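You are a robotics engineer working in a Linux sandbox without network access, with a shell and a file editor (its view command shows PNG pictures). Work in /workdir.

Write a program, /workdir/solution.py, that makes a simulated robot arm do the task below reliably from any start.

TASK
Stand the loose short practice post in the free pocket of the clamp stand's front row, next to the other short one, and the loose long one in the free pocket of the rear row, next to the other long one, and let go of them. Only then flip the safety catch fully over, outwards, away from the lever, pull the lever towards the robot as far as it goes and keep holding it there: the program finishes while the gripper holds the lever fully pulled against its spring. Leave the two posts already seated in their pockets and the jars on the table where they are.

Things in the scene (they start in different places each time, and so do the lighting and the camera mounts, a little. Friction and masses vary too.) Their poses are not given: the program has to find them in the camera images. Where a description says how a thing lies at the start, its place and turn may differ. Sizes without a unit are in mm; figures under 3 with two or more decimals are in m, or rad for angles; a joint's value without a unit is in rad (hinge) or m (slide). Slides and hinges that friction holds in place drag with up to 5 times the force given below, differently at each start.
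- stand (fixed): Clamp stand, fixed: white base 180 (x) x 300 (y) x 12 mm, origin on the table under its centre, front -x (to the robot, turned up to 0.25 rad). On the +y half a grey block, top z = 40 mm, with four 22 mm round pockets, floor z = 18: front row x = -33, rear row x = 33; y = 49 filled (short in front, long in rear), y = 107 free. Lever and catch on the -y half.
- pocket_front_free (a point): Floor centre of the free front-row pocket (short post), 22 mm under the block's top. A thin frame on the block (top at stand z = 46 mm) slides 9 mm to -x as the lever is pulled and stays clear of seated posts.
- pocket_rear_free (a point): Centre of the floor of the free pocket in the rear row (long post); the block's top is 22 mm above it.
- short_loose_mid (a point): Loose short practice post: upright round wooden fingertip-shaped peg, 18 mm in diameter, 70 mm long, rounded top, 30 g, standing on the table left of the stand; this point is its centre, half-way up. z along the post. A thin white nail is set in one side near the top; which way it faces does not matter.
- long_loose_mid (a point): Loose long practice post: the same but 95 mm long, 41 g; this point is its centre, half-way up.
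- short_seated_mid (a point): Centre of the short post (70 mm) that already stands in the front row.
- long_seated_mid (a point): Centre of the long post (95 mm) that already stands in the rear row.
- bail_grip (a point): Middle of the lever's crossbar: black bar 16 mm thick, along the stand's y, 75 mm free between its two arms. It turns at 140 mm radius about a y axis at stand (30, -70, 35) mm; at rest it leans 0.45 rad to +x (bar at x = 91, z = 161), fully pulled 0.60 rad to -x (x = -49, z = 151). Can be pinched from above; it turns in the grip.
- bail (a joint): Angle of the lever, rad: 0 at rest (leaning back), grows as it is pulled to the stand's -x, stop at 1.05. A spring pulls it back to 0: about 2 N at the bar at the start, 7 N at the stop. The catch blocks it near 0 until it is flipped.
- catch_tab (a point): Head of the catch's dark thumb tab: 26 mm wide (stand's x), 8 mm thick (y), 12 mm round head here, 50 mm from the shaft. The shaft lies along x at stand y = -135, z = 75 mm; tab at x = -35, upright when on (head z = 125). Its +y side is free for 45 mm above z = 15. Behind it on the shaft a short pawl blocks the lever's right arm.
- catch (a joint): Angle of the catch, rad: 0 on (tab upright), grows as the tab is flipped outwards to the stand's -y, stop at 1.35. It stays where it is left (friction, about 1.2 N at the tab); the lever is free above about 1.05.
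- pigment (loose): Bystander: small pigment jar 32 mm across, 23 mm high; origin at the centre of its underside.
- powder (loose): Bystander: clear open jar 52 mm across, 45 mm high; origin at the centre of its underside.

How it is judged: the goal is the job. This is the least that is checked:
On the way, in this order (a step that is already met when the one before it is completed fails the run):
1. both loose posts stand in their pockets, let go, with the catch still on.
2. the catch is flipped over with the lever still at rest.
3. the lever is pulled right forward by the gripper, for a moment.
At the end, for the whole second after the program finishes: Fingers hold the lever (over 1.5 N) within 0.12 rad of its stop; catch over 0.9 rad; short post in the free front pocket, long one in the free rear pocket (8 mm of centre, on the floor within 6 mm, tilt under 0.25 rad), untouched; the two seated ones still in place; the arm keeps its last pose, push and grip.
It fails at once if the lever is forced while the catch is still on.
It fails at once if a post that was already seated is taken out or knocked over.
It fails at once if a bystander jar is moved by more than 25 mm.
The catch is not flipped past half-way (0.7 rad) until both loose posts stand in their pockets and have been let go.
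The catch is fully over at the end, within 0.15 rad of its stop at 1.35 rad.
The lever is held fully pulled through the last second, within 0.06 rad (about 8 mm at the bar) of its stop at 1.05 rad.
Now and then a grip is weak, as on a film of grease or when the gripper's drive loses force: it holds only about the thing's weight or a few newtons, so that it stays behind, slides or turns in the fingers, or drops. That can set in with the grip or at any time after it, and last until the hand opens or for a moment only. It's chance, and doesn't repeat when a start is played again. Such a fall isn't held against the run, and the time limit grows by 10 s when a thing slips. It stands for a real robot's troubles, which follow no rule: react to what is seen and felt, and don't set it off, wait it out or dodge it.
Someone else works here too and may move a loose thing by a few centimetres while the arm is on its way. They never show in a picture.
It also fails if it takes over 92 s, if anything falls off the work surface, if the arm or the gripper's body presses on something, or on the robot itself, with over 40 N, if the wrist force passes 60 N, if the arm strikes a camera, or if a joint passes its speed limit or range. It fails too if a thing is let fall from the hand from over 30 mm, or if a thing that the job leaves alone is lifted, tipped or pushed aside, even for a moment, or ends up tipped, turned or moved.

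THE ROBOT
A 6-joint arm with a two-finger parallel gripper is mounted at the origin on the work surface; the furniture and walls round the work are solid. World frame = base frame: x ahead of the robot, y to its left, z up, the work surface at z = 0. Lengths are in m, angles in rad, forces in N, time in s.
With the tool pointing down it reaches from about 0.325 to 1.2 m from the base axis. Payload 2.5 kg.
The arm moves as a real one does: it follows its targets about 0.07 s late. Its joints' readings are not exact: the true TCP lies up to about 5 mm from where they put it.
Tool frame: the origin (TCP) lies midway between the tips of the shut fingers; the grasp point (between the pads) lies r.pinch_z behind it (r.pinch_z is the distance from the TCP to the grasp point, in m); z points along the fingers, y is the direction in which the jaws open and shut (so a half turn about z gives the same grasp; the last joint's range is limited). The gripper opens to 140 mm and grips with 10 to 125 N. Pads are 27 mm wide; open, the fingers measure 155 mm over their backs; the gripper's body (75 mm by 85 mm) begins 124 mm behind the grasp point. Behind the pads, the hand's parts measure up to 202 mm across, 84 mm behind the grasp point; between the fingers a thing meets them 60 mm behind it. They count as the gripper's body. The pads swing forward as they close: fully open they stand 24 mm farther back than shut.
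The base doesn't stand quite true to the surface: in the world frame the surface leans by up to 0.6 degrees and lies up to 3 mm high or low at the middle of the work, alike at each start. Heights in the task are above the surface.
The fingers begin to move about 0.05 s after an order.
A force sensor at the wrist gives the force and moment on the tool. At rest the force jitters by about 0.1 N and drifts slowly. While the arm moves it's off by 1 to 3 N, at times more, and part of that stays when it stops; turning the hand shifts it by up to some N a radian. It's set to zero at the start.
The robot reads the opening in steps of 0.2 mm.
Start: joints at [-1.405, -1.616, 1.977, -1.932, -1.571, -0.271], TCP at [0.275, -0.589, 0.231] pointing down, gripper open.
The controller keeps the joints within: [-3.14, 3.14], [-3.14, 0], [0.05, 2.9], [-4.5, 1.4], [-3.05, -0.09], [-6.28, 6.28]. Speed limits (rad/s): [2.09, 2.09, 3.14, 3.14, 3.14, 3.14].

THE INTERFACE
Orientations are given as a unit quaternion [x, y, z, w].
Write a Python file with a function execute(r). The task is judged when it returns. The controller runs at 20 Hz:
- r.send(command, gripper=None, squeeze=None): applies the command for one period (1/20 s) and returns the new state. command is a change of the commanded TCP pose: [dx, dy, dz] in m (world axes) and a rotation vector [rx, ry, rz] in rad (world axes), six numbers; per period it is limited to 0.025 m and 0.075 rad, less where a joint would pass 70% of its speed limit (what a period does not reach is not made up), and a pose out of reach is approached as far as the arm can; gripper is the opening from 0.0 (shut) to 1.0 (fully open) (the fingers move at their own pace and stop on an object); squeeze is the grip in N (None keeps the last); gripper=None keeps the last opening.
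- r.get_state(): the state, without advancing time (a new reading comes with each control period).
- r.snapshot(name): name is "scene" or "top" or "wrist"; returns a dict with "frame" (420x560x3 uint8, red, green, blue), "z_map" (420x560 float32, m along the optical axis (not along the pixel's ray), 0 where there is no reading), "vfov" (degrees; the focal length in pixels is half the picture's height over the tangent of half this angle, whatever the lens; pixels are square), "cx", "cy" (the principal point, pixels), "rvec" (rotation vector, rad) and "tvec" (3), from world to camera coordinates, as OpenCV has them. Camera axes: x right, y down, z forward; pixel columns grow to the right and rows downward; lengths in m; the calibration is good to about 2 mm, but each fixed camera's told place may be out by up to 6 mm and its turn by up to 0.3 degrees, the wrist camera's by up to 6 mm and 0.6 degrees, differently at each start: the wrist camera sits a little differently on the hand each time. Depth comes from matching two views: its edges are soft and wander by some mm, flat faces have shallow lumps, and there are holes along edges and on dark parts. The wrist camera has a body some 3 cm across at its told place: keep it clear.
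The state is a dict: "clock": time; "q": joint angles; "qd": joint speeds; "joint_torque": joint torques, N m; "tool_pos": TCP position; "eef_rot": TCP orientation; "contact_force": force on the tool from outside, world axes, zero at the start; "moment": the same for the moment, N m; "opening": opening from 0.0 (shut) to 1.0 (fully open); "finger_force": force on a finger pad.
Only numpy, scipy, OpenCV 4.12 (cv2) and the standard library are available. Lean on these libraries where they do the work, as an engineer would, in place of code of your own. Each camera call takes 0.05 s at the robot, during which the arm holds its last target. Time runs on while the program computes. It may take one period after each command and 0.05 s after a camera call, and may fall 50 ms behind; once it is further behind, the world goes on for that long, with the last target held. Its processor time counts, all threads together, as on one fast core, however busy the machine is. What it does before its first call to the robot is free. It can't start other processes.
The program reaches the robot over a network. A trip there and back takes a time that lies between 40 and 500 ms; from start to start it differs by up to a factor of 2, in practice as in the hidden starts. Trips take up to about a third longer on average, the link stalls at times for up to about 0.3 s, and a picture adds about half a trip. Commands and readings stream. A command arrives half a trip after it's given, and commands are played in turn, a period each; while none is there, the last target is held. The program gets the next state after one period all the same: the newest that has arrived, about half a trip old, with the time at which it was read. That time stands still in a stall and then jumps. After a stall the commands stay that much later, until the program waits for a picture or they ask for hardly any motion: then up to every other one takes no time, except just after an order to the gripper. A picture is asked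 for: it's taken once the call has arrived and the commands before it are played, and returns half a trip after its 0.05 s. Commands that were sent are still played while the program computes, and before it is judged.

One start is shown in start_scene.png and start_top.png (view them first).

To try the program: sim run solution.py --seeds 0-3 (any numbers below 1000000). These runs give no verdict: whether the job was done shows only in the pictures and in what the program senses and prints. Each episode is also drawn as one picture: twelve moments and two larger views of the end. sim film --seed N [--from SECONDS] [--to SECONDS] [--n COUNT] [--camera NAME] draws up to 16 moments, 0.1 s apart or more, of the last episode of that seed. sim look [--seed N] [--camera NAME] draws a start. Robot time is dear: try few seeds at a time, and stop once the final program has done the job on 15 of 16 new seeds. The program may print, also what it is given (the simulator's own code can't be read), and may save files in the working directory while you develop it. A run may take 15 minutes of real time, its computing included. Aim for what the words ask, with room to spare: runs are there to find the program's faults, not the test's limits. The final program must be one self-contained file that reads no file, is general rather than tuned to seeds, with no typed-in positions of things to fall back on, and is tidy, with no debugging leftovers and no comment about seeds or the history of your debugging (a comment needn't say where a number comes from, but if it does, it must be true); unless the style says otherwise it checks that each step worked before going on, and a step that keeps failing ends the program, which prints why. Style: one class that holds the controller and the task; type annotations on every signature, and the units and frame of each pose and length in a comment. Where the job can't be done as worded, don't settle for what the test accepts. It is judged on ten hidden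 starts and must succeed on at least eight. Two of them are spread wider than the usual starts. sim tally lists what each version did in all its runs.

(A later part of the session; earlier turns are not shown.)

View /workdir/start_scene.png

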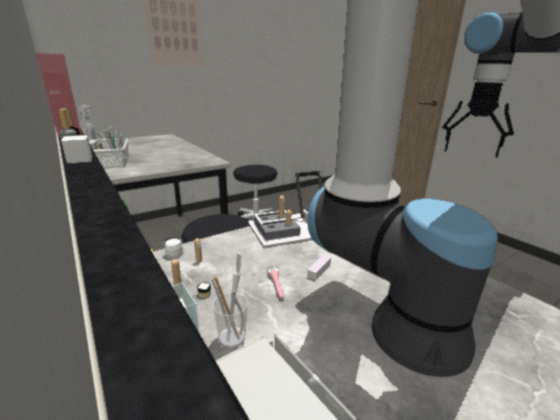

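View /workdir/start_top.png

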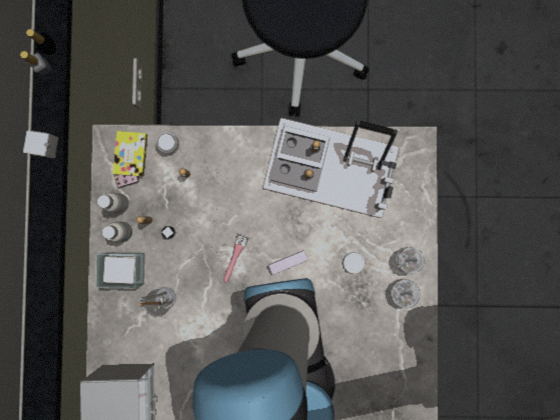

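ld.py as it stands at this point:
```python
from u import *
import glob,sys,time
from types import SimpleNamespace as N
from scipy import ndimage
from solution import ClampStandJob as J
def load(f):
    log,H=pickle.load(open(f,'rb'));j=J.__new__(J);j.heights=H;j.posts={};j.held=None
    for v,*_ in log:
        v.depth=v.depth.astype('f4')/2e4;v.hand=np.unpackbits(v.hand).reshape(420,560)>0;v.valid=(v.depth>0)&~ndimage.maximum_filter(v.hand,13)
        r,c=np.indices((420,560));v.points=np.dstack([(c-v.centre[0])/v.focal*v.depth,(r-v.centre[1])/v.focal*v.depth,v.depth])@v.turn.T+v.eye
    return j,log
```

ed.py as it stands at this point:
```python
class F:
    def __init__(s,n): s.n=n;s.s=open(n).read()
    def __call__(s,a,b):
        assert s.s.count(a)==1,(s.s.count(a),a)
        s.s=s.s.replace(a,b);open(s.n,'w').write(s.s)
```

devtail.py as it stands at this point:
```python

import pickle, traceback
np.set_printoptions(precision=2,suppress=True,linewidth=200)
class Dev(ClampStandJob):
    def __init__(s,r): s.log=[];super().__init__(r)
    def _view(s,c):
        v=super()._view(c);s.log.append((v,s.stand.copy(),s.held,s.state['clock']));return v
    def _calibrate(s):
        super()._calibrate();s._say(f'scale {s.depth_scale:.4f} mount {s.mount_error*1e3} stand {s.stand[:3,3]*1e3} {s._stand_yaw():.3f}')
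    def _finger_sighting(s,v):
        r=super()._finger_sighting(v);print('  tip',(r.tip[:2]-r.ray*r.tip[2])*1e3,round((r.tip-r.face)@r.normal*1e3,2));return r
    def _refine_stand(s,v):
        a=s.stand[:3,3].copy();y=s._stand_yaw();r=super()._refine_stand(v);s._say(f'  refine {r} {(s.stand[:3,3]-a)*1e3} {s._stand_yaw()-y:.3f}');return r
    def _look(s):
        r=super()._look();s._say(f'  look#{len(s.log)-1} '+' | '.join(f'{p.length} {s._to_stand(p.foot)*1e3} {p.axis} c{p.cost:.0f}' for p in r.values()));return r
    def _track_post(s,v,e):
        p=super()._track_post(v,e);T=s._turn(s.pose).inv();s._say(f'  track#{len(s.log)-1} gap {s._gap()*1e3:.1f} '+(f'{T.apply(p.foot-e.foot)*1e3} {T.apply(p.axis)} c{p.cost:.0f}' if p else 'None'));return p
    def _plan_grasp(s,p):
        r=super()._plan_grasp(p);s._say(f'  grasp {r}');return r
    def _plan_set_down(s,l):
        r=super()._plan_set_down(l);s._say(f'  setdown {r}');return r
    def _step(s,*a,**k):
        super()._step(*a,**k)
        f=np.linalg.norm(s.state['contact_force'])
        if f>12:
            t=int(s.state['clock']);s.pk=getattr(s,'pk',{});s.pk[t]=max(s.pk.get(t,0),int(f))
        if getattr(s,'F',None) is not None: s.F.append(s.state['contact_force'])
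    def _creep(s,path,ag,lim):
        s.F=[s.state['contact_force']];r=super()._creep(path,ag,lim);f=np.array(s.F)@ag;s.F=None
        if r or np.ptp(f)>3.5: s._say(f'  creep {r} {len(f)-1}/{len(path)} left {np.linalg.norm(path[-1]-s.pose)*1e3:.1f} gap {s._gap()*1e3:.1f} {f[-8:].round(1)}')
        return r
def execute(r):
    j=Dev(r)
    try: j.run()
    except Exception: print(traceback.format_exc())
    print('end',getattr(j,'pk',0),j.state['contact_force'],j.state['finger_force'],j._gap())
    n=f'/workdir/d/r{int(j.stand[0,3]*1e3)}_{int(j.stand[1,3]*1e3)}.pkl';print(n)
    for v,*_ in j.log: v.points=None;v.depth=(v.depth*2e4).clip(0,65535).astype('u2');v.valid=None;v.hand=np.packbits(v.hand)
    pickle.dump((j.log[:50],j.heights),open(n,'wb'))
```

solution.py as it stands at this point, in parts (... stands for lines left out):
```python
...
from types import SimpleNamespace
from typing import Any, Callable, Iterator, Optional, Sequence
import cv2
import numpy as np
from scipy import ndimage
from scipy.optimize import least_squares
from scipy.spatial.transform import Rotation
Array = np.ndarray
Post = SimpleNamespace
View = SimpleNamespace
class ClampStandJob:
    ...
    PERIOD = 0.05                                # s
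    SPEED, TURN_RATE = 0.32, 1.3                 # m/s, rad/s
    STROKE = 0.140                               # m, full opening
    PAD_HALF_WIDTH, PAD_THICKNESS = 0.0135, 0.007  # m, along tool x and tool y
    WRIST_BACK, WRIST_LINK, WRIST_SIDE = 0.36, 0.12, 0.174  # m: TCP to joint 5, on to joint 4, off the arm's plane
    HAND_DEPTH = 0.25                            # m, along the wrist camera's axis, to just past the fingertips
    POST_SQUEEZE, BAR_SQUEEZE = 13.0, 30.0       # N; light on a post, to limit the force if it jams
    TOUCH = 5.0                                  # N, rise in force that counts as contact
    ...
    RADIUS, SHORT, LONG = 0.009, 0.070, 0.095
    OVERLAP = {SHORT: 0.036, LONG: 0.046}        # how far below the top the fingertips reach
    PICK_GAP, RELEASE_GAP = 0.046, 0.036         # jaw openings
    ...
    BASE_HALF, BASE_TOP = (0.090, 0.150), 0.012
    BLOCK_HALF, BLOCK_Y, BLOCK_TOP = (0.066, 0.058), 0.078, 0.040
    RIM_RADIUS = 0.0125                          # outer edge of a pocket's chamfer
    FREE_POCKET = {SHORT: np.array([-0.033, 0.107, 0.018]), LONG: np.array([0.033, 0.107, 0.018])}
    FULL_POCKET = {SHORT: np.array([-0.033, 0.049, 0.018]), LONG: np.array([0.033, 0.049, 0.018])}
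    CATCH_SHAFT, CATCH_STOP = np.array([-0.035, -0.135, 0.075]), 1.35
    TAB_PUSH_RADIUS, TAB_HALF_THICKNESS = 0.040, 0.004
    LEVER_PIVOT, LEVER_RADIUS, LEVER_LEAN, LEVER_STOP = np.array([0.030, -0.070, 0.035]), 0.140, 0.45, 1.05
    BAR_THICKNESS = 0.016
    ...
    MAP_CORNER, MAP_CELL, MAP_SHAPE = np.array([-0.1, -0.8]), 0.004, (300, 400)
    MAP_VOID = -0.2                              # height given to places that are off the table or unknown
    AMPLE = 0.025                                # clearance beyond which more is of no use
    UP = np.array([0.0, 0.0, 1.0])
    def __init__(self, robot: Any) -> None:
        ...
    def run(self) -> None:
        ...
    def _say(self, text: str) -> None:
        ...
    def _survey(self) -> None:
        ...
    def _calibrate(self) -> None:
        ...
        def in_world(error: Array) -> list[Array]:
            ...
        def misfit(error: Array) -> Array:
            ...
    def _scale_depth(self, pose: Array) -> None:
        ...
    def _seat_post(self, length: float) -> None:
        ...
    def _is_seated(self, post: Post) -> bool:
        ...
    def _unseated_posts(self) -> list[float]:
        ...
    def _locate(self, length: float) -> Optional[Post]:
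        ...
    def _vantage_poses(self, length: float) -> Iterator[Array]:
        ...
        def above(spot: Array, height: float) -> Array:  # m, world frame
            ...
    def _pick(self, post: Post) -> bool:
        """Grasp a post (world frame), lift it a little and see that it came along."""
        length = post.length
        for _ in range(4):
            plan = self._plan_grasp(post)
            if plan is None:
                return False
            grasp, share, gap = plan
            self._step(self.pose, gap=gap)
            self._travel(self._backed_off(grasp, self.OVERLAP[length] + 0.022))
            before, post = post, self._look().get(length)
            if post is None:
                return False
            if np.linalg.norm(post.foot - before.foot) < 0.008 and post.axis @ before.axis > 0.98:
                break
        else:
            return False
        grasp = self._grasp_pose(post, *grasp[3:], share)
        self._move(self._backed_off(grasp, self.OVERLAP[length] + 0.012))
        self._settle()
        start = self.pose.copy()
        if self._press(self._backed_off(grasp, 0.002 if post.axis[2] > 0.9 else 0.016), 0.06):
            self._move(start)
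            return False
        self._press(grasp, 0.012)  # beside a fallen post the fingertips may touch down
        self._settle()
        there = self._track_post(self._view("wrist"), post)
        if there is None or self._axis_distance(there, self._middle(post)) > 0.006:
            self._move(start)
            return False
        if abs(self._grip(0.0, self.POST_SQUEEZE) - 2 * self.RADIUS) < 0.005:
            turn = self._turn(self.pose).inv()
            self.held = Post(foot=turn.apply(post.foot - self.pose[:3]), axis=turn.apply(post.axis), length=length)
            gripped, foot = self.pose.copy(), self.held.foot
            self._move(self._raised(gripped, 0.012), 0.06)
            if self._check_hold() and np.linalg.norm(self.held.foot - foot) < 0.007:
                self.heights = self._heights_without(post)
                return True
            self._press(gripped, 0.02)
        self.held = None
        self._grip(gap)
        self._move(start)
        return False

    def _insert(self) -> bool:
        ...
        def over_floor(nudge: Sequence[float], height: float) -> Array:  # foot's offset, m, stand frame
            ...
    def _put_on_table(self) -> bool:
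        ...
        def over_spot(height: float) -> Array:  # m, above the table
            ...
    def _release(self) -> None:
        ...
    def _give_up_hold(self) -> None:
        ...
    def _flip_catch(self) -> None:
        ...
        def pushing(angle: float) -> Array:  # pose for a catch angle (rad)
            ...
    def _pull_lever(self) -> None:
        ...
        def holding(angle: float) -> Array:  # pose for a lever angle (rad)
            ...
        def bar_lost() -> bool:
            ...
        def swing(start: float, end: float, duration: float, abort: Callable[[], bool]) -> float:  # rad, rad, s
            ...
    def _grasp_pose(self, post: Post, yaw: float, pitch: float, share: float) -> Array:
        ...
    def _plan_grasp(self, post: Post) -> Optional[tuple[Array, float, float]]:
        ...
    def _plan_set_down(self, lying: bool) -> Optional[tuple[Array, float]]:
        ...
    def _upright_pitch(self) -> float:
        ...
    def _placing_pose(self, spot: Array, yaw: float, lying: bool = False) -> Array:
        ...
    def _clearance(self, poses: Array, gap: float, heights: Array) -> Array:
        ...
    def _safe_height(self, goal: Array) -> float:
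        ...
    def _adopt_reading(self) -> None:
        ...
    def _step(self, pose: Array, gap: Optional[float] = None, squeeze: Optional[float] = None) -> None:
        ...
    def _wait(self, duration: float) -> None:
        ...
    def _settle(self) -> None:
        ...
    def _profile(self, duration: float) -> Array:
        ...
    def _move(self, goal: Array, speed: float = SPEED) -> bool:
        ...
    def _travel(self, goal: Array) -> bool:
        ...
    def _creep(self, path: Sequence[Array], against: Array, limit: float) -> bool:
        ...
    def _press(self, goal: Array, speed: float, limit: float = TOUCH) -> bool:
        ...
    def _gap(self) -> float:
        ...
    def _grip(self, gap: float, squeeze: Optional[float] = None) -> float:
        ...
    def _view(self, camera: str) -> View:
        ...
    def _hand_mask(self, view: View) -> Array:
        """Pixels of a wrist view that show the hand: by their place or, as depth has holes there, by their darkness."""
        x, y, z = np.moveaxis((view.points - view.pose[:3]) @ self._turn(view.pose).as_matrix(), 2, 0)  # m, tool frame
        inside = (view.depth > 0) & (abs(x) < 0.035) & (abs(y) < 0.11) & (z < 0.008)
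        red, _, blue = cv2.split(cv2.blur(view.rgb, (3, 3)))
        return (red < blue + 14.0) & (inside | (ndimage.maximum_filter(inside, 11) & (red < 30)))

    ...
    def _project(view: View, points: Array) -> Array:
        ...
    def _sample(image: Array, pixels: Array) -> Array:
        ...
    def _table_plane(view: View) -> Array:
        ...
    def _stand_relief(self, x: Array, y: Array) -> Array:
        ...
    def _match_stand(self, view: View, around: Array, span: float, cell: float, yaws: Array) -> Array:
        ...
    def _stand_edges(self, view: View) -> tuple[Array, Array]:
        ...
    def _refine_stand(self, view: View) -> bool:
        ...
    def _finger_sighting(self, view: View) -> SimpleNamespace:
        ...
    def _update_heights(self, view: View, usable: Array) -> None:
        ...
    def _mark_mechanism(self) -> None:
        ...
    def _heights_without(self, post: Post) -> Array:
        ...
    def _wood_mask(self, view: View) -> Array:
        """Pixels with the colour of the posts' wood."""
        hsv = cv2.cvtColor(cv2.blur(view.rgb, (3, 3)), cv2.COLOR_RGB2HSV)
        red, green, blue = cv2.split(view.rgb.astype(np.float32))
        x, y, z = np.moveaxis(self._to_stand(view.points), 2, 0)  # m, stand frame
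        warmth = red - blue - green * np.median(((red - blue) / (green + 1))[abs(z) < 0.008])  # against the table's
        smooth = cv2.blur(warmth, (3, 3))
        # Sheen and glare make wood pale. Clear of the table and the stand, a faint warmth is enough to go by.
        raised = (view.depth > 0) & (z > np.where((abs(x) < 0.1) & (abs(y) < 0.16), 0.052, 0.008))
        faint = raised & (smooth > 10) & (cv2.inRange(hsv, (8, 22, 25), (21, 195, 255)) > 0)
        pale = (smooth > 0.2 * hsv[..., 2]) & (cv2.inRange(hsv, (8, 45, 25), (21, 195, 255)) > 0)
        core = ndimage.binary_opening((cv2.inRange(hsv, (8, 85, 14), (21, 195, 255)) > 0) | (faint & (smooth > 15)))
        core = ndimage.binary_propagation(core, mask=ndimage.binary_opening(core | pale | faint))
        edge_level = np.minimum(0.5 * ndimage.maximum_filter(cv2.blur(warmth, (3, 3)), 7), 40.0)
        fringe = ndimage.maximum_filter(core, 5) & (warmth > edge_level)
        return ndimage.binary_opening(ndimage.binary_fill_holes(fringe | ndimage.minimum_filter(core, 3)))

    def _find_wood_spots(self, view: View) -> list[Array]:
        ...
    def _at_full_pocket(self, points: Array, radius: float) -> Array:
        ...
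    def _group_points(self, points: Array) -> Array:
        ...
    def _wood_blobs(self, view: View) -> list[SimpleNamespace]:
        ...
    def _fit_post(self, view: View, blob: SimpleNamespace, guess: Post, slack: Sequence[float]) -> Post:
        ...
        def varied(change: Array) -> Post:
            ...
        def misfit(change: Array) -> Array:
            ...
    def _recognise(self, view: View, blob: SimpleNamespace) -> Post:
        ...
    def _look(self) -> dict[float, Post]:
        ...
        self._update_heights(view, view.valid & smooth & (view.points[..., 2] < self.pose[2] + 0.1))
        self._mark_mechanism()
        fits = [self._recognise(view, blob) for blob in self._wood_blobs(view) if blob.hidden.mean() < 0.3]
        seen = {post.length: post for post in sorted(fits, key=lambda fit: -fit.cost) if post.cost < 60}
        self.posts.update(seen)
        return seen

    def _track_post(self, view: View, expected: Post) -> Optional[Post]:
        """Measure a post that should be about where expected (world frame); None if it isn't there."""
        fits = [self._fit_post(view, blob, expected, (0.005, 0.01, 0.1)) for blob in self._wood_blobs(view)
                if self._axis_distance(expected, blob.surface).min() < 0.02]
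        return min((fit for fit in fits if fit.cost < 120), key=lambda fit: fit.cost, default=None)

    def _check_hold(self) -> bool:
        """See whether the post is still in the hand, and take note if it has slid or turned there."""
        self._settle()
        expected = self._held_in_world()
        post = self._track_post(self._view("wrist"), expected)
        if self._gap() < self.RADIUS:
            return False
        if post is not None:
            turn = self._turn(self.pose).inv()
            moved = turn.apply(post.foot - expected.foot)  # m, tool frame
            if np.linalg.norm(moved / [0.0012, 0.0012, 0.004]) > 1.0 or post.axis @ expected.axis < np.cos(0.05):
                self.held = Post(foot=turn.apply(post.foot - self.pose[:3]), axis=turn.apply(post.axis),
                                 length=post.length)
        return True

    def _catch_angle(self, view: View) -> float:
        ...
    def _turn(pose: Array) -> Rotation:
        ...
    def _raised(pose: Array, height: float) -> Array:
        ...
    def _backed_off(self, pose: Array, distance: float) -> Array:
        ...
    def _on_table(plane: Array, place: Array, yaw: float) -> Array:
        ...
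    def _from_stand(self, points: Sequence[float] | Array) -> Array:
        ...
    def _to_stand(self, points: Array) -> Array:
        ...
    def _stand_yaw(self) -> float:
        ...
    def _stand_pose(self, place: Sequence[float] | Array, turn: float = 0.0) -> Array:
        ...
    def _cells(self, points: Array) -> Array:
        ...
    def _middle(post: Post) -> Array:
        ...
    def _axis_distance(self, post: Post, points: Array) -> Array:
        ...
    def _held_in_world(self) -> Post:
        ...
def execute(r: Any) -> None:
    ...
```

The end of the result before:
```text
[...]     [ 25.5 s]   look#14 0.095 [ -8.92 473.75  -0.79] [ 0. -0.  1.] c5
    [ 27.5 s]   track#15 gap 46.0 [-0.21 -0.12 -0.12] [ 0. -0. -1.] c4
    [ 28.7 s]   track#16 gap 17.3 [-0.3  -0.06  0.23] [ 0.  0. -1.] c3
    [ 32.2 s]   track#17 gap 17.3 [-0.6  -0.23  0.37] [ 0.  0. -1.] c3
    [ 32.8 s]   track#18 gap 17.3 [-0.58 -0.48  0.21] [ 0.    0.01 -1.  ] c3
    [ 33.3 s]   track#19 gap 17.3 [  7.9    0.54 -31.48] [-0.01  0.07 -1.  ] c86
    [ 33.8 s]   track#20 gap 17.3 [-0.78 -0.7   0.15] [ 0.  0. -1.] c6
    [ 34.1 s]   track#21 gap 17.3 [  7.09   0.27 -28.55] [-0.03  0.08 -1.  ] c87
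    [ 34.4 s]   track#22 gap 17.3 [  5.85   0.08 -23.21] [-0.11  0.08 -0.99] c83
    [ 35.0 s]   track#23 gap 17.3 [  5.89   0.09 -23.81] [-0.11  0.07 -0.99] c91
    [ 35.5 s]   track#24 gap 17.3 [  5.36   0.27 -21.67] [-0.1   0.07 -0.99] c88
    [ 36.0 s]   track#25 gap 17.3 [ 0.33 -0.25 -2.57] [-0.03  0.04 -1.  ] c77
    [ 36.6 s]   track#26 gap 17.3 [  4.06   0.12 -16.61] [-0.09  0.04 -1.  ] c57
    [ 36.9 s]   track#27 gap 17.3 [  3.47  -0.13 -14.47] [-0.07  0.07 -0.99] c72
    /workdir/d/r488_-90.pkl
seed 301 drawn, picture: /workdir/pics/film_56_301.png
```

```bash
cd /workdir; cat > t12.py <<'E'
from ld import *
j,log=load('d/r488_-90.pkl');ims=[]
for i in (19,20,22,25):
    v,j.stand,j.held,_=log[i];j.pose=v.pose;m=j._wood_mask(v);inner=ndimage.minimum_filter(m,5)&(ndimage.morphological_gradient(v.depth,3)<.012)&(v.depth>0)&(v.points[...,2]>-.02)
    b=v.rgb[...,::-1].copy();b[inner]=np.array([[255,255,255],[255,0,0],[0,255,0],[0,0,255],[255,255,0],[255,0,255]])[j._group_points(v.points[inner])%6]
    h=cv2.applyColorMap((np.clip(v.points[...,2]/.19,0,1)*255).astype('u1'),cv2.COLORMAP_TURBO)
    ims.append(cv2.resize(np.hstack([x[200:400,245:290] for x in(v.rgb[...,::-1],h,b)]),None,fx=3,fy=3,interpolation=0))
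cv2.imwrite('pics/a.png',np.hstack(ims))
E
python3 t12.py
```

View /workdir/pics/a.png

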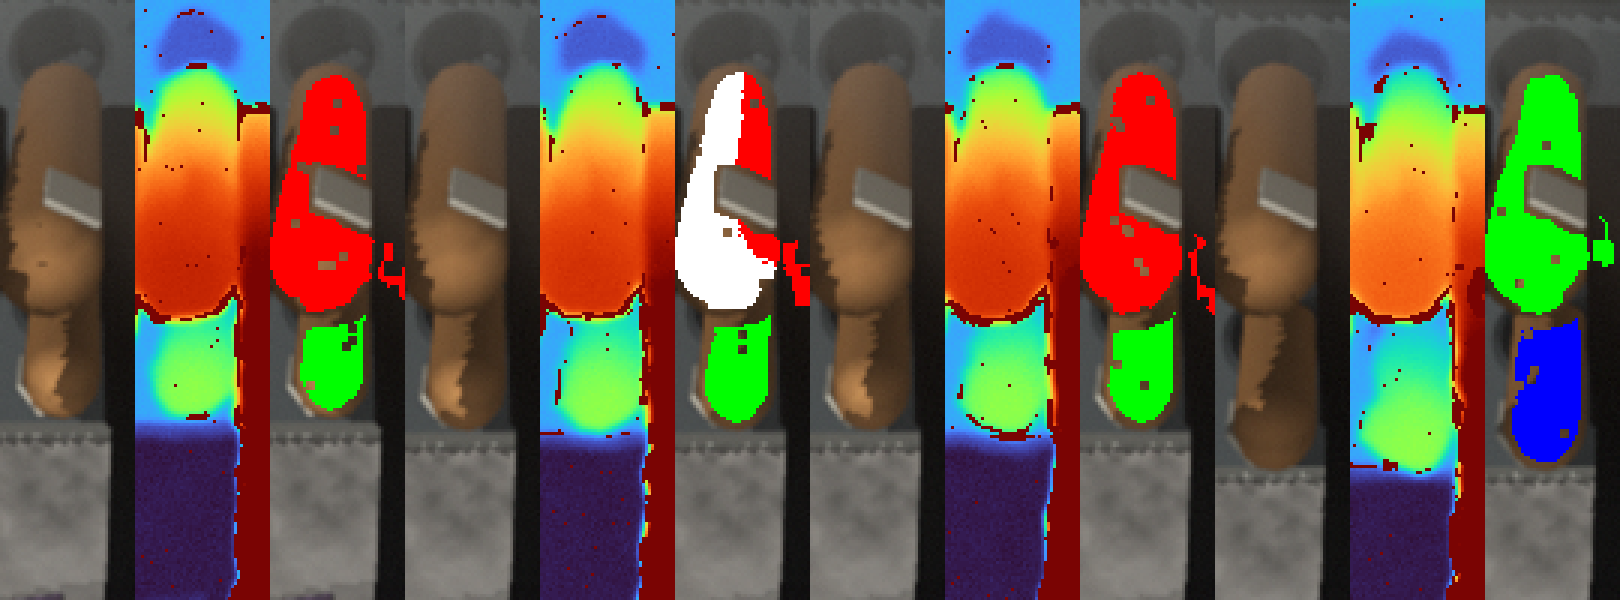

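```bash
cd /workdir; cp solution.py s_old.py; python3 - <<'E'
from ed import F
rep=F('solution.py')
rep("""        return (red < blue + 14.0) & (inside | (ndimage.maximum_filter(inside, 11) & (red < 30)))
""","""        jaws = inside & (abs(y) > self._gap() / 2 + 0.003) & (z < 0.0)  # between them there may be wood
        return jaws | ((red < blue + 14.0) & (inside | (ndimage.maximum_filter(inside, 11) & (red < 30))))
""")
rep("pale = (smooth > 0.2 * hsv[..., 2]) &","pale = (smooth > np.maximum(0.2 * hsv[..., 2], 10)) &")
rep("""        core = ndimage.binary_propagation(core, mask=ndimage.binary_opening(core | pale | faint))
""","""        allowed = ndimage.binary_opening((core | pale | faint) & ~view.hand)
        core = ndimage.binary_propagation(core & allowed, mask=allowed)
""")
rep("""        fits = [self._fit_post(view, blob, expected, (0.005, 0.01, 0.1)) for blob in self._wood_blobs(view)
                if self._axis_distance(expected, blob.surface).min() < 0.02]
        return min((fit for fit in fits if fit.cost < 120), key=lambda fit: fit.cost, default=None)
""","""        fits = [self._fit_post(view, blob, expected, (0.005, 0.01, tilt)) for blob in self._wood_blobs(view)
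                if self._axis_distance(expected, blob.surface).min() < 0.02]
        return min((fit for fit in fits if fit.cost < 40), key=lambda fit: fit.cost, default=None)
""")
rep('''expected: Post) -> Optional[Post]:
        """Measure a post that should be about where expected (world frame); None if it isn't there."""''','''expected: Post, tilt: float) -> Optional[Post]:
        """Measure a post about where expected (world frame), turned by some tilt (rad); None if it isn't there."""''')
rep('self._track_post(self._view("wrist"), post)','self._track_post(self._view("wrist"), post, 0.02)')
rep('self._track_post(self._view("wrist"), expected)','self._track_post(self._view("wrist"), expected, 0.1)')
rep("""            if np.linalg.norm(moved / [0.0012, 0.0012, 0.004]) > 1.0 or post.axis @ expected.axis < np.cos(0.05):
                self.held = Post(foot=turn.apply(post.foot - self.pose[:3]), axis=turn.apply(post.axis),
                                 length=post.length)
""","""            seen = Post(foot=turn.apply(post.foot - self.pose[:3]), axis=turn.apply(post.axis), length=post.length)
            slipped = np.linalg.norm(moved / [0.0012, 0.0012, 0.004]) > 1.0 or seen.axis @ self.held.axis < np.cos(0.05)
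            if slipped and post.cost < 25 and abs(seen.axis[1]) < 0.04:  # it can only turn in the pads' plane
                self.held = seen
""")
rep=F('devtail.py');rep("_track_post(s,v,e)","_track_post(s,v,e,t=.1)");rep("_track_post(v,e)","_track_post(v,e,t)")
E
cat > t13.py <<'E'
from ld import *
import copy
from multiprocessing import Pool
def job(f):
    j,log=load(f);H=[];P=[];L=[];last=None
    for i,(v,st,held,_) in enumerate(log):
        if i<5 or v.eye[2]>1: continue
        j.stand=st;j.held=held;j.pose=v.pose;j._gap=lambda:.017 if held is not None else .036
        if held is not None:
            e=j._held_in_world();c=j._project(v,j._middle(e));r,u=np.indices((420,560));g=np.exp(-((u-c[0])**2+(r-c[1])**2)/2/55**2)[...,None];row=[]
            for a,col in((0,255.),(.3,255.),(.3,np.array([255.,235,205]))):
                w=copy.copy(v);w.rgb=(v.rgb+a*g*(col-v.rgb)).astype('u1');w.hand=j._hand_mask(w);p=j._track_post(w,e,.1)
                row+=[np.linalg.norm((p.foot-e.foot)[:2])*1e3,p.cost] if p else [-1,99]
            H.append(row)
        elif i+1<len(log) and log[i+1][2] is not None:
            j.held=log[i+1][2];e=j._held_in_world();v.hand=j._hand_mask(v);p=j._track_post(v,e,.02);P.append([j._axis_distance(p,j._middle(e))*1e3,p.cost] if p else [99,99])
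            w=log[i-1][0];w.hand=j._hand_mask(w);j._view=lambda c:w;L.append(e.length in j._look())
    return H,P,L
o=Pool(4).map(job,sorted(glob.glob('d/r*.pkl')));H,P,L=[np.array(sum((x[k] for x in o),[])) for k in range(3)]
print('held',len(H),'max',H.max(0),'p90',np.percentile(H,90,axis=0),'rejected',(H[:,1::2]>25).sum(0));print('pregrasp',len(P),P.max(0),'hover seen',L.mean())
j,log=load('d/r529_-70.pkl');j.stand=log[7][1];j.pose=log[7][0].pose;j._view=lambda c:log[7][0];e=j._look()[.07]
for i in (8,12): t=j._track_post(log[i][0],e,.02);print(t and (j._axis_distance(t,j._middle(e))*1e3,t.cost))
E
awk 'length>120' solution.py; OMP_NUM_THREADS=1 python3 t13.py
```

```text
held 107 max [ 0.918   9.9691  1.2178  8.9572  0.9502 99.    ] p90 [ 0.7045  4.8829  0.8347  5.0504  0.3971 99.    ] rejected [ 0  0 76]
pregrasp 39 [0.6863 9.6203] hover seen 1.0
(np.float64(3.7779754599580304), np.float64(14.721332723320526))
(np.float64(4.085727652622984), np.float64(15.03956565615031))
```

```bash
cd /workdir; md5sum solution.py; (sim run solution.py --seeds 301,400,401,402; sim run solution.py --seeds 403-406) | tee f1.txt | grep -v 'printed:'
```

```text
8fb1a2c51a09dc49cf3110b85623d7e4  solution.py
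seed 301: ran (54.3 s, 1.54 s of it while the program computed)
  peaks (forces smoothed over 0.04 s; joint_speed as a share of its limit): {'wrist_N': 20.75, 'joint_speed': 0.61}; upsets: ['short_loose was moved 23 mm at 7.4 s']
    [ 20.0 s] short post seated
    [ 37.6 s] long post seated
    [ 45.7 s] catch seen at 1.36 rad
    [ 52.9 s] lever held at its stop
seed 400: ran (49.44 s, 1.67 s of it while the program computed)
  peaks (forces smoothed over 0.04 s; joint_speed as a share of its limit): {'wrist_N': 24.67, 'joint_speed': 0.45}
    [ 19.2 s] short post seated
    [ 33.0 s] long post seated
    [ 40.7 s] catch seen at 1.35 rad
    [ 48.1 s] lever held at its stop
seed 401: ran (51.94 s, 1.54 s of it while the program computed)
  peaks (forces smoothed over 0.04 s; joint_speed as a share of its limit): {'wrist_N': 24.23, 'joint_speed': 0.46}; upsets: ['short_loose was moved 19 mm at 9.0 s']
    [ 21.9 s] short post seated
    [ 34.6 s] long post seated
    [ 42.9 s] catch seen at 1.35 rad
    [ 50.6 s] lever held at its stop
seed 402: ran (52.0 s, 1.38 s of it while the program computed)
  peaks (forces smoothed over 0.04 s; joint_speed as a share of its limit): {'wrist_N': 20.44, 'joint_speed': 0.46}; upsets: ['short_loose was moved 20 mm at 7.4 s']
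    [ 19.5 s] short post seated
    [ 35.7 s] long post seated
    [ 43.3 s] catch seen at 1.35 rad
    [ 50.7 s] lever held at its stop
seed 301 drawn, picture: /workdir/pics/film_60_301.png
seed 400 drawn, picture: /workdir/pics/film_60_400.png
seed 401 drawn, picture: /workdir/pics/film_60_401.png
seed 402 drawn, picture: /workdir/pics/film_60_402.png
4 run
seed 403: ran (49.54 s, 1.32 s of it while the program computed)
  peaks (forces smoothed over 0.04 s; joint_speed as a share of its limit): {'wrist_N': 24.85, 'joint_speed': 0.46}; upsets: ['short_loose was moved 28 mm at 7.2 s']
    [ 19.4 s] short post seated
    [ 32.8 s] long post seated
    [ 40.8 s] catch seen at 1.35 rad
    [ 48.2 s] lever held at its stop
seed 404: ran (49.13 s, 1.57 s of it while the program computed)
  peaks (forces smoothed over 0.04 s; joint_speed as a share of its limit): {'wrist_N': 23.19, 'joint_speed': 0.45}; upsets: ['short_loose was moved 27 mm at 7.6 s']
    [ 20.3 s] short post seated
    [ 32.6 s] long post seated
    [ 40.2 s] catch seen at 1.36 rad
    [ 47.8 s] lever held at its stop
seed 405: ran (49.93 s, 1.78 s of it while the program computed)
  peaks (forces smoothed over 0.04 s; joint_speed as a share of its limit): {'wrist_N': 21.03, 'joint_speed': 0.45}
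    [ 20.0 s] short post seated
    [ 33.1 s] long post seated
    [ 41.1 s] catch seen at 1.36 rad
    [ 48.5 s] lever held at its stop
seed 406: ran (49.75 s, 1.75 s of it while the program computed)
  peaks (forces smoothed over 0.04 s; joint_speed as a share of its limit): {'wrist_N': 19.07, 'joint_speed': 0.45}
    [ 20.2 s] short post seated
    [ 33.7 s] long post seated
    [ 41.0 s] catch seen at 1.35 rad
    [ 48.4 s] lever held at its stop
seed 403 drawn, picture: /workdir/pics/film_64_403.png
seed 404 drawn, picture: /workdir/pics/film_64_404.png
seed 405 drawn, picture: /workdir/pics/film_64_405.png
seed 406 drawn, picture: /workdir/pics/film_64_406.png
4 run
```

```bash
cd /workdir; (sim run solution.py --seeds 407-410; sim run solution.py --seeds 411-415) | tee f2.txt | grep -v 'printed:\|drawn'
python3 - <<'E'
import cv2,glob,numpy as np
ims=[]
for s in range(400,416):
    im=cv2.imread(glob.glob(f'pics/film_*_{s}.png')[0])[675:];im=cv2.resize(np.hstack([im[:,50:450],im[:,690:1060]]),None,fx=.62,fy=.62,interpolation=cv2.INTER_AREA);cv2.putText(im,str(s),(260,25),1,1.5,(0,255,255));ims.append(im)
cv2.imwrite('pics/a.png',np.vstack([np.hstack(ims[i:i+4]) for i in range(0,16,4)]))
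E
```

View /workdir/pics/a.png

```text
seed 407: ran (53.92 s, 1.67 s of it while the program computed)
  peaks (forces smoothed over 0.04 s; joint_speed as a share of its limit): {'wrist_N': 20.12, 'joint_speed': 0.56}
    [ 19.8 s] short post seated
    [ 37.1 s] long post seated
    [ 45.2 s] catch seen at 1.35 rad
    [ 52.6 s] lever held at its stop
seed 408: ran (53.88 s, 1.75 s of it while the program computed)
  peaks (forces smoothed over 0.04 s; joint_speed as a share of its limit): {'wrist_N': 20.07, 'joint_speed': 0.45}; upsets: ['short_loose was moved 26 mm at 3.9 s']
    [ 19.5 s] short post seated
    [ 26.3 s] long post not picked up
    [ 37.1 s] long post seated
    [ 45.0 s] catch seen at 1.36 rad
    [ 52.5 s] lever held at its stop
seed 409: ran (54.41 s, 2.03 s of it while the program computed)
  peaks (forces smoothed over 0.04 s; joint_speed as a share of its limit): {'wrist_N': 22.89, 'joint_speed': 0.46}
    [ 14.6 s] short post not picked up
    [ 24.8 s] short post seated
    [ 37.8 s] long post seated
    [ 45.5 s] catch seen at 1.35 rad
    [ 53.0 s] lever held at its stop
seed 410: ran (49.1 s, 1.51 s of it while the program computed)
  peaks (forces smoothed over 0.04 s; joint_speed as a share of its limit): {'wrist_N': 21.07, 'joint_speed': 0.46}
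    [ 19.7 s] short post seated
    [ 32.3 s] long post seated
    [ 40.2 s] catch seen at 1.36 rad
    [ 47.8 s] lever held at its stop
4 run
seed 411: ran (52.03 s, 1.64 s of it while the program computed)
  peaks (forces smoothed over 0.04 s; joint_speed as a share of its limit): {'wrist_N': 19.95, 'joint_speed': 0.52}; upsets: ['short_loose was moved 29 mm at 7.9 s']
    [ 22.3 s] short post seated
    [ 34.6 s] long post seated
    [ 43.1 s] catch seen at 1.36 rad
    [ 50.7 s] lever held at its stop
seed 412: ran (50.9 s, 1.7 s of it while the program computed)
  peaks (forces smoothed over 0.04 s; joint_speed as a share of its limit): {'wrist_N': 19.7, 'joint_speed': 0.45}
    [ 19.4 s] short post seated
    [ 33.7 s] long post seated
    [ 42.0 s] catch seen at 1.36 rad
    [ 49.5 s] lever held at its stop
seed 413: ran (50.59 s, 1.74 s of it while the program computed)
  peaks (forces smoothed over 0.04 s; joint_speed as a share of its limit): {'wrist_N': 20.46, 'joint_speed': 0.45}; upsets: ['short_loose was moved 29 mm at 8.1 s']
    [ 20.8 s] short post seated
    [ 33.9 s] long post seated
    [ 41.7 s] catch seen at 1.36 rad
    [ 49.2 s] lever held at its stop
seed 414: ran (51.08 s, 1.47 s of it while the program computed)
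  peaks (forces smoothed over 0.04 s; joint_speed as a share of its limit): {'wrist_N': 20.52, 'joint_speed': 0.47}
    [ 20.5 s] short post seated
    [ 34.3 s] long post seated
    [ 42.2 s] catch seen at 1.34 rad
    [ 49.7 s] lever held at its stop
seed 415: ran (49.84 s, 1.64 s of it while the program computed)
  peaks (forces smoothed over 0.04 s; joint_speed as a share of its limit): {'wrist_N': 23.05, 'joint_speed': 0.46}
    [ 20.2 s] short post seated
    [ 32.8 s] long post seated
    [ 41.0 s] catch seen at 1.35 rad
    [ 48.5 s] lever held at its stop
5 run
```

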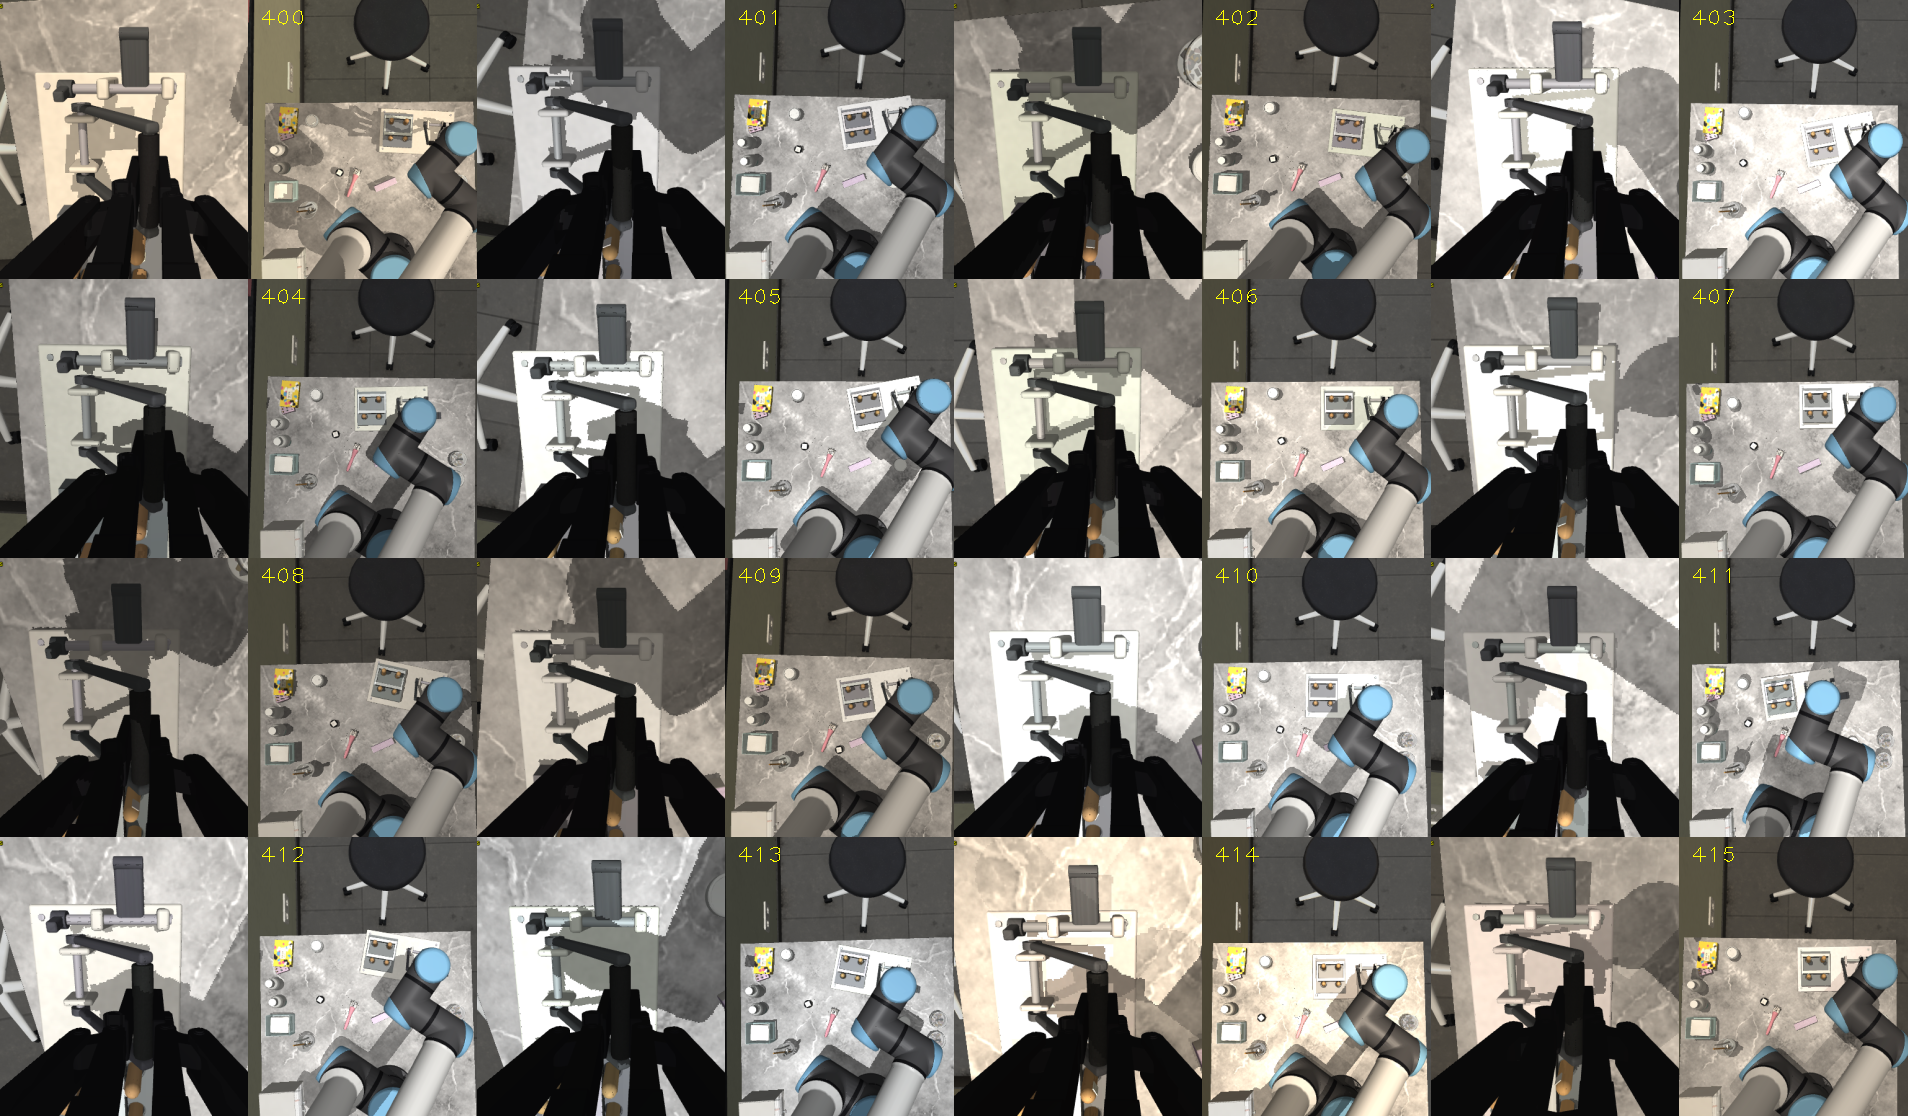

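```bash
cd /workdir; g(){ cp $(sim film "${@:2}" | grep -o '/workdir.*png') pics/$1.png; }
g x1 --seed 409 --from 0 --to 54 --n 4 --camera top; g x2 --seed 409 --from 12.3 --to 14.1 --n 4 --camera wrist; g x3 --seed 408 --from 24 --to 25.8 --n 4 --camera wrist
python3 - <<'E'
import cv2,numpy as np,ast,re
ims=[cv2.imread(f'pics/x{i}.png') for i in(1,2,3)];cv2.imwrite('pics/a.png',np.vstack(ims))
s=open('solution.py').read();t=ast.parse(s)
fs=[n for n in ast.walk(t) if isinstance(n,ast.FunctionDef)]
print('unannotated',[f.name for f in fs if f.returns is None or any(a.annotation is None and a.arg!='self' for a in f.args.args)])
print('unused',[n for n in [f.name for f in fs]+re.findall(r'\b[A-Z][A-Z_]{3,}\b',s) if len(re.findall(r'\b'+n+r'\b',s))<2],'classes',sum(isinstance(n,ast.ClassDef) for n in ast.walk(t)),re.findall(r'seed|open\(|pickle',s))
E
mkdir -p scratch; mv $(ls *.py *.txt | grep -v '^solution.py$') d scratch/; md5sum solution.py; sim tally | tail -30
```

View /workdir/pics/a.png

```text
unannotated []
unused ['execute', '__init__', 'TM_SQDIFF'] classes 1 []
8fb1a2c51a09dc49cf3110b85623d7e4  solution.py
versions 1-5: 19 runs
version 6, drop.py: 4 runs, on seeds 6,9-11; peak wrist force 25 N, highest fall 120 mm, largest shift of a thing to be left alone 0 mm
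version 7, drop.py: 4 runs, on seeds 9-10,12-13; peak wrist force 24 N, highest fall 82 mm, largest shift of a thing to be left alone 8 mm
version 8, miss.py: 2 runs, on seeds 14-15; peak wrist force 25 N, highest fall 46 mm, largest shift of a thing to be left alone 0 mm
version 9, dev.py: 2 runs, on seeds 14,16; peak wrist force 22 N, highest fall 0 mm, largest shift of a thing to be left alone 0 mm
version 10, solution.py: 8 runs, on seeds 100-107; peak wrist force 25 N, highest fall 0 mm, largest shift of a thing to be left alone 0 mm
version 11, dev.py: 2 runs, on seeds 103,106; peak wrist force 21 N, highest fall 0 mm, largest shift of a thing to be left alone 0 mm
version 12, solution.py: 8 runs, on seeds 103,106,200-205; peak wrist force 25 N, highest fall 0 mm, largest shift of a thing to be left alone 0 mm
version 13, dev.py: 1 runs, on seeds 203; peak wrist force 3 N, highest fall 0 mm, largest shift of a thing to be left alone 0 mm
version 14, swap.py: 1 runs, on seeds 203; peak wrist force 22 N, highest fall 0 mm, largest shift of a thing to be left alone 0 mm
version 15, solution.py: 4 runs, on seeds 203,300-302; peak wrist force 45 N, highest fall 0 mm, largest shift of a thing to be left alone 0 mm
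version 16, dev.py: 1 runs, on seeds 301; peak wrist force 19 N, highest fall 0 mm, largest shift of a thing to be left alone 0 mm
version 17, solution.py as it stands: 17 runs, on seeds 301,400-415; peak wrist force 25 N, highest fall 0 mm, largest shift of a thing to be left alone 0 mm
```

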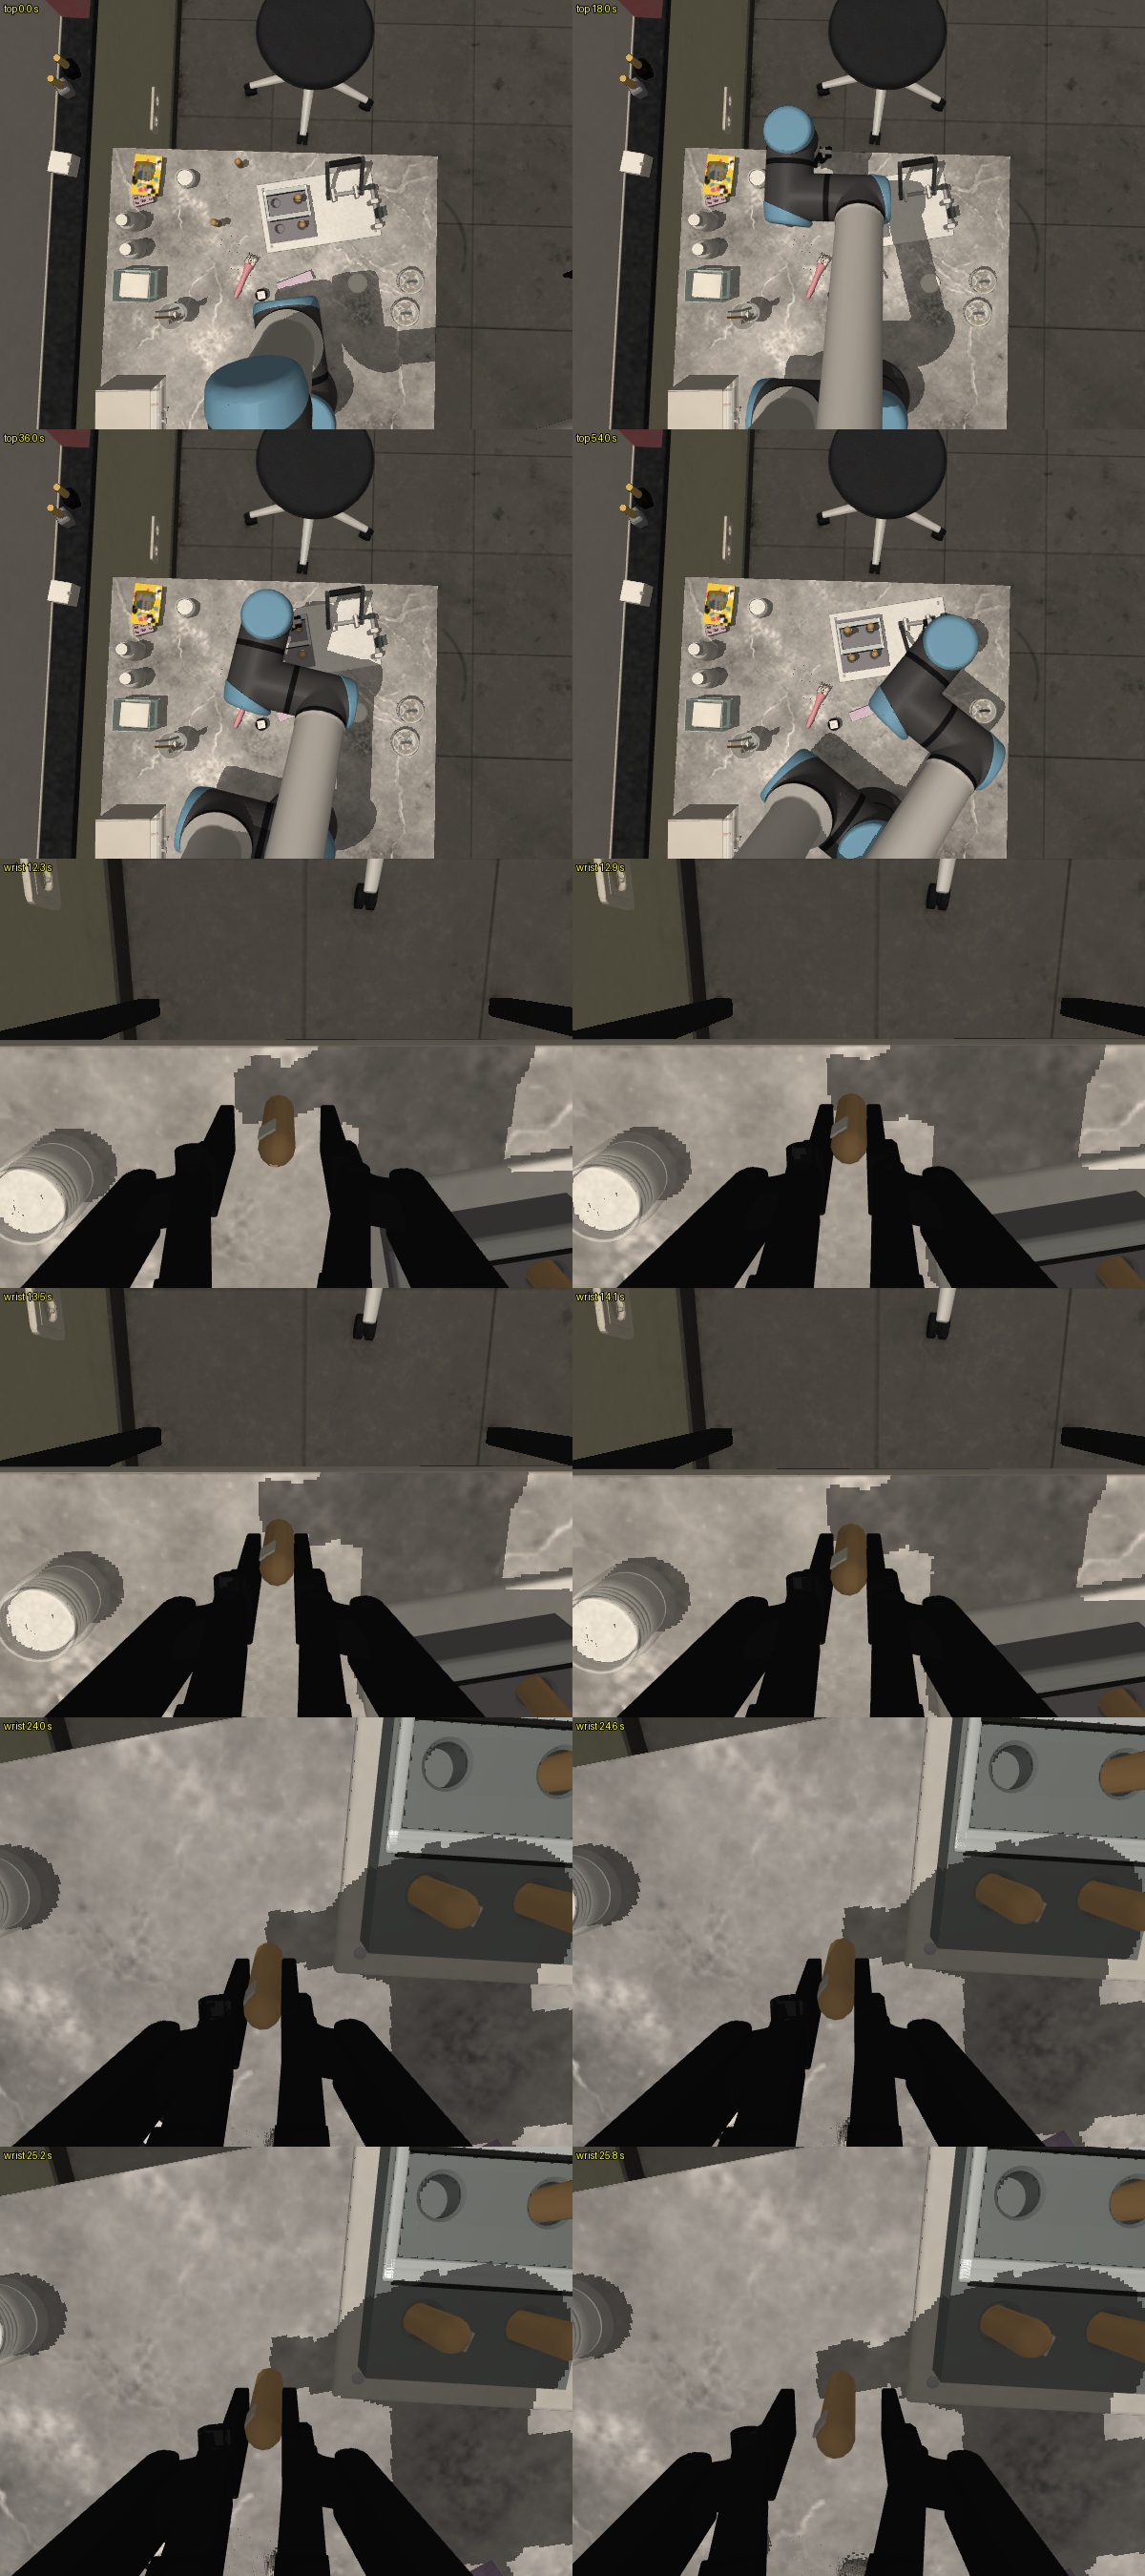

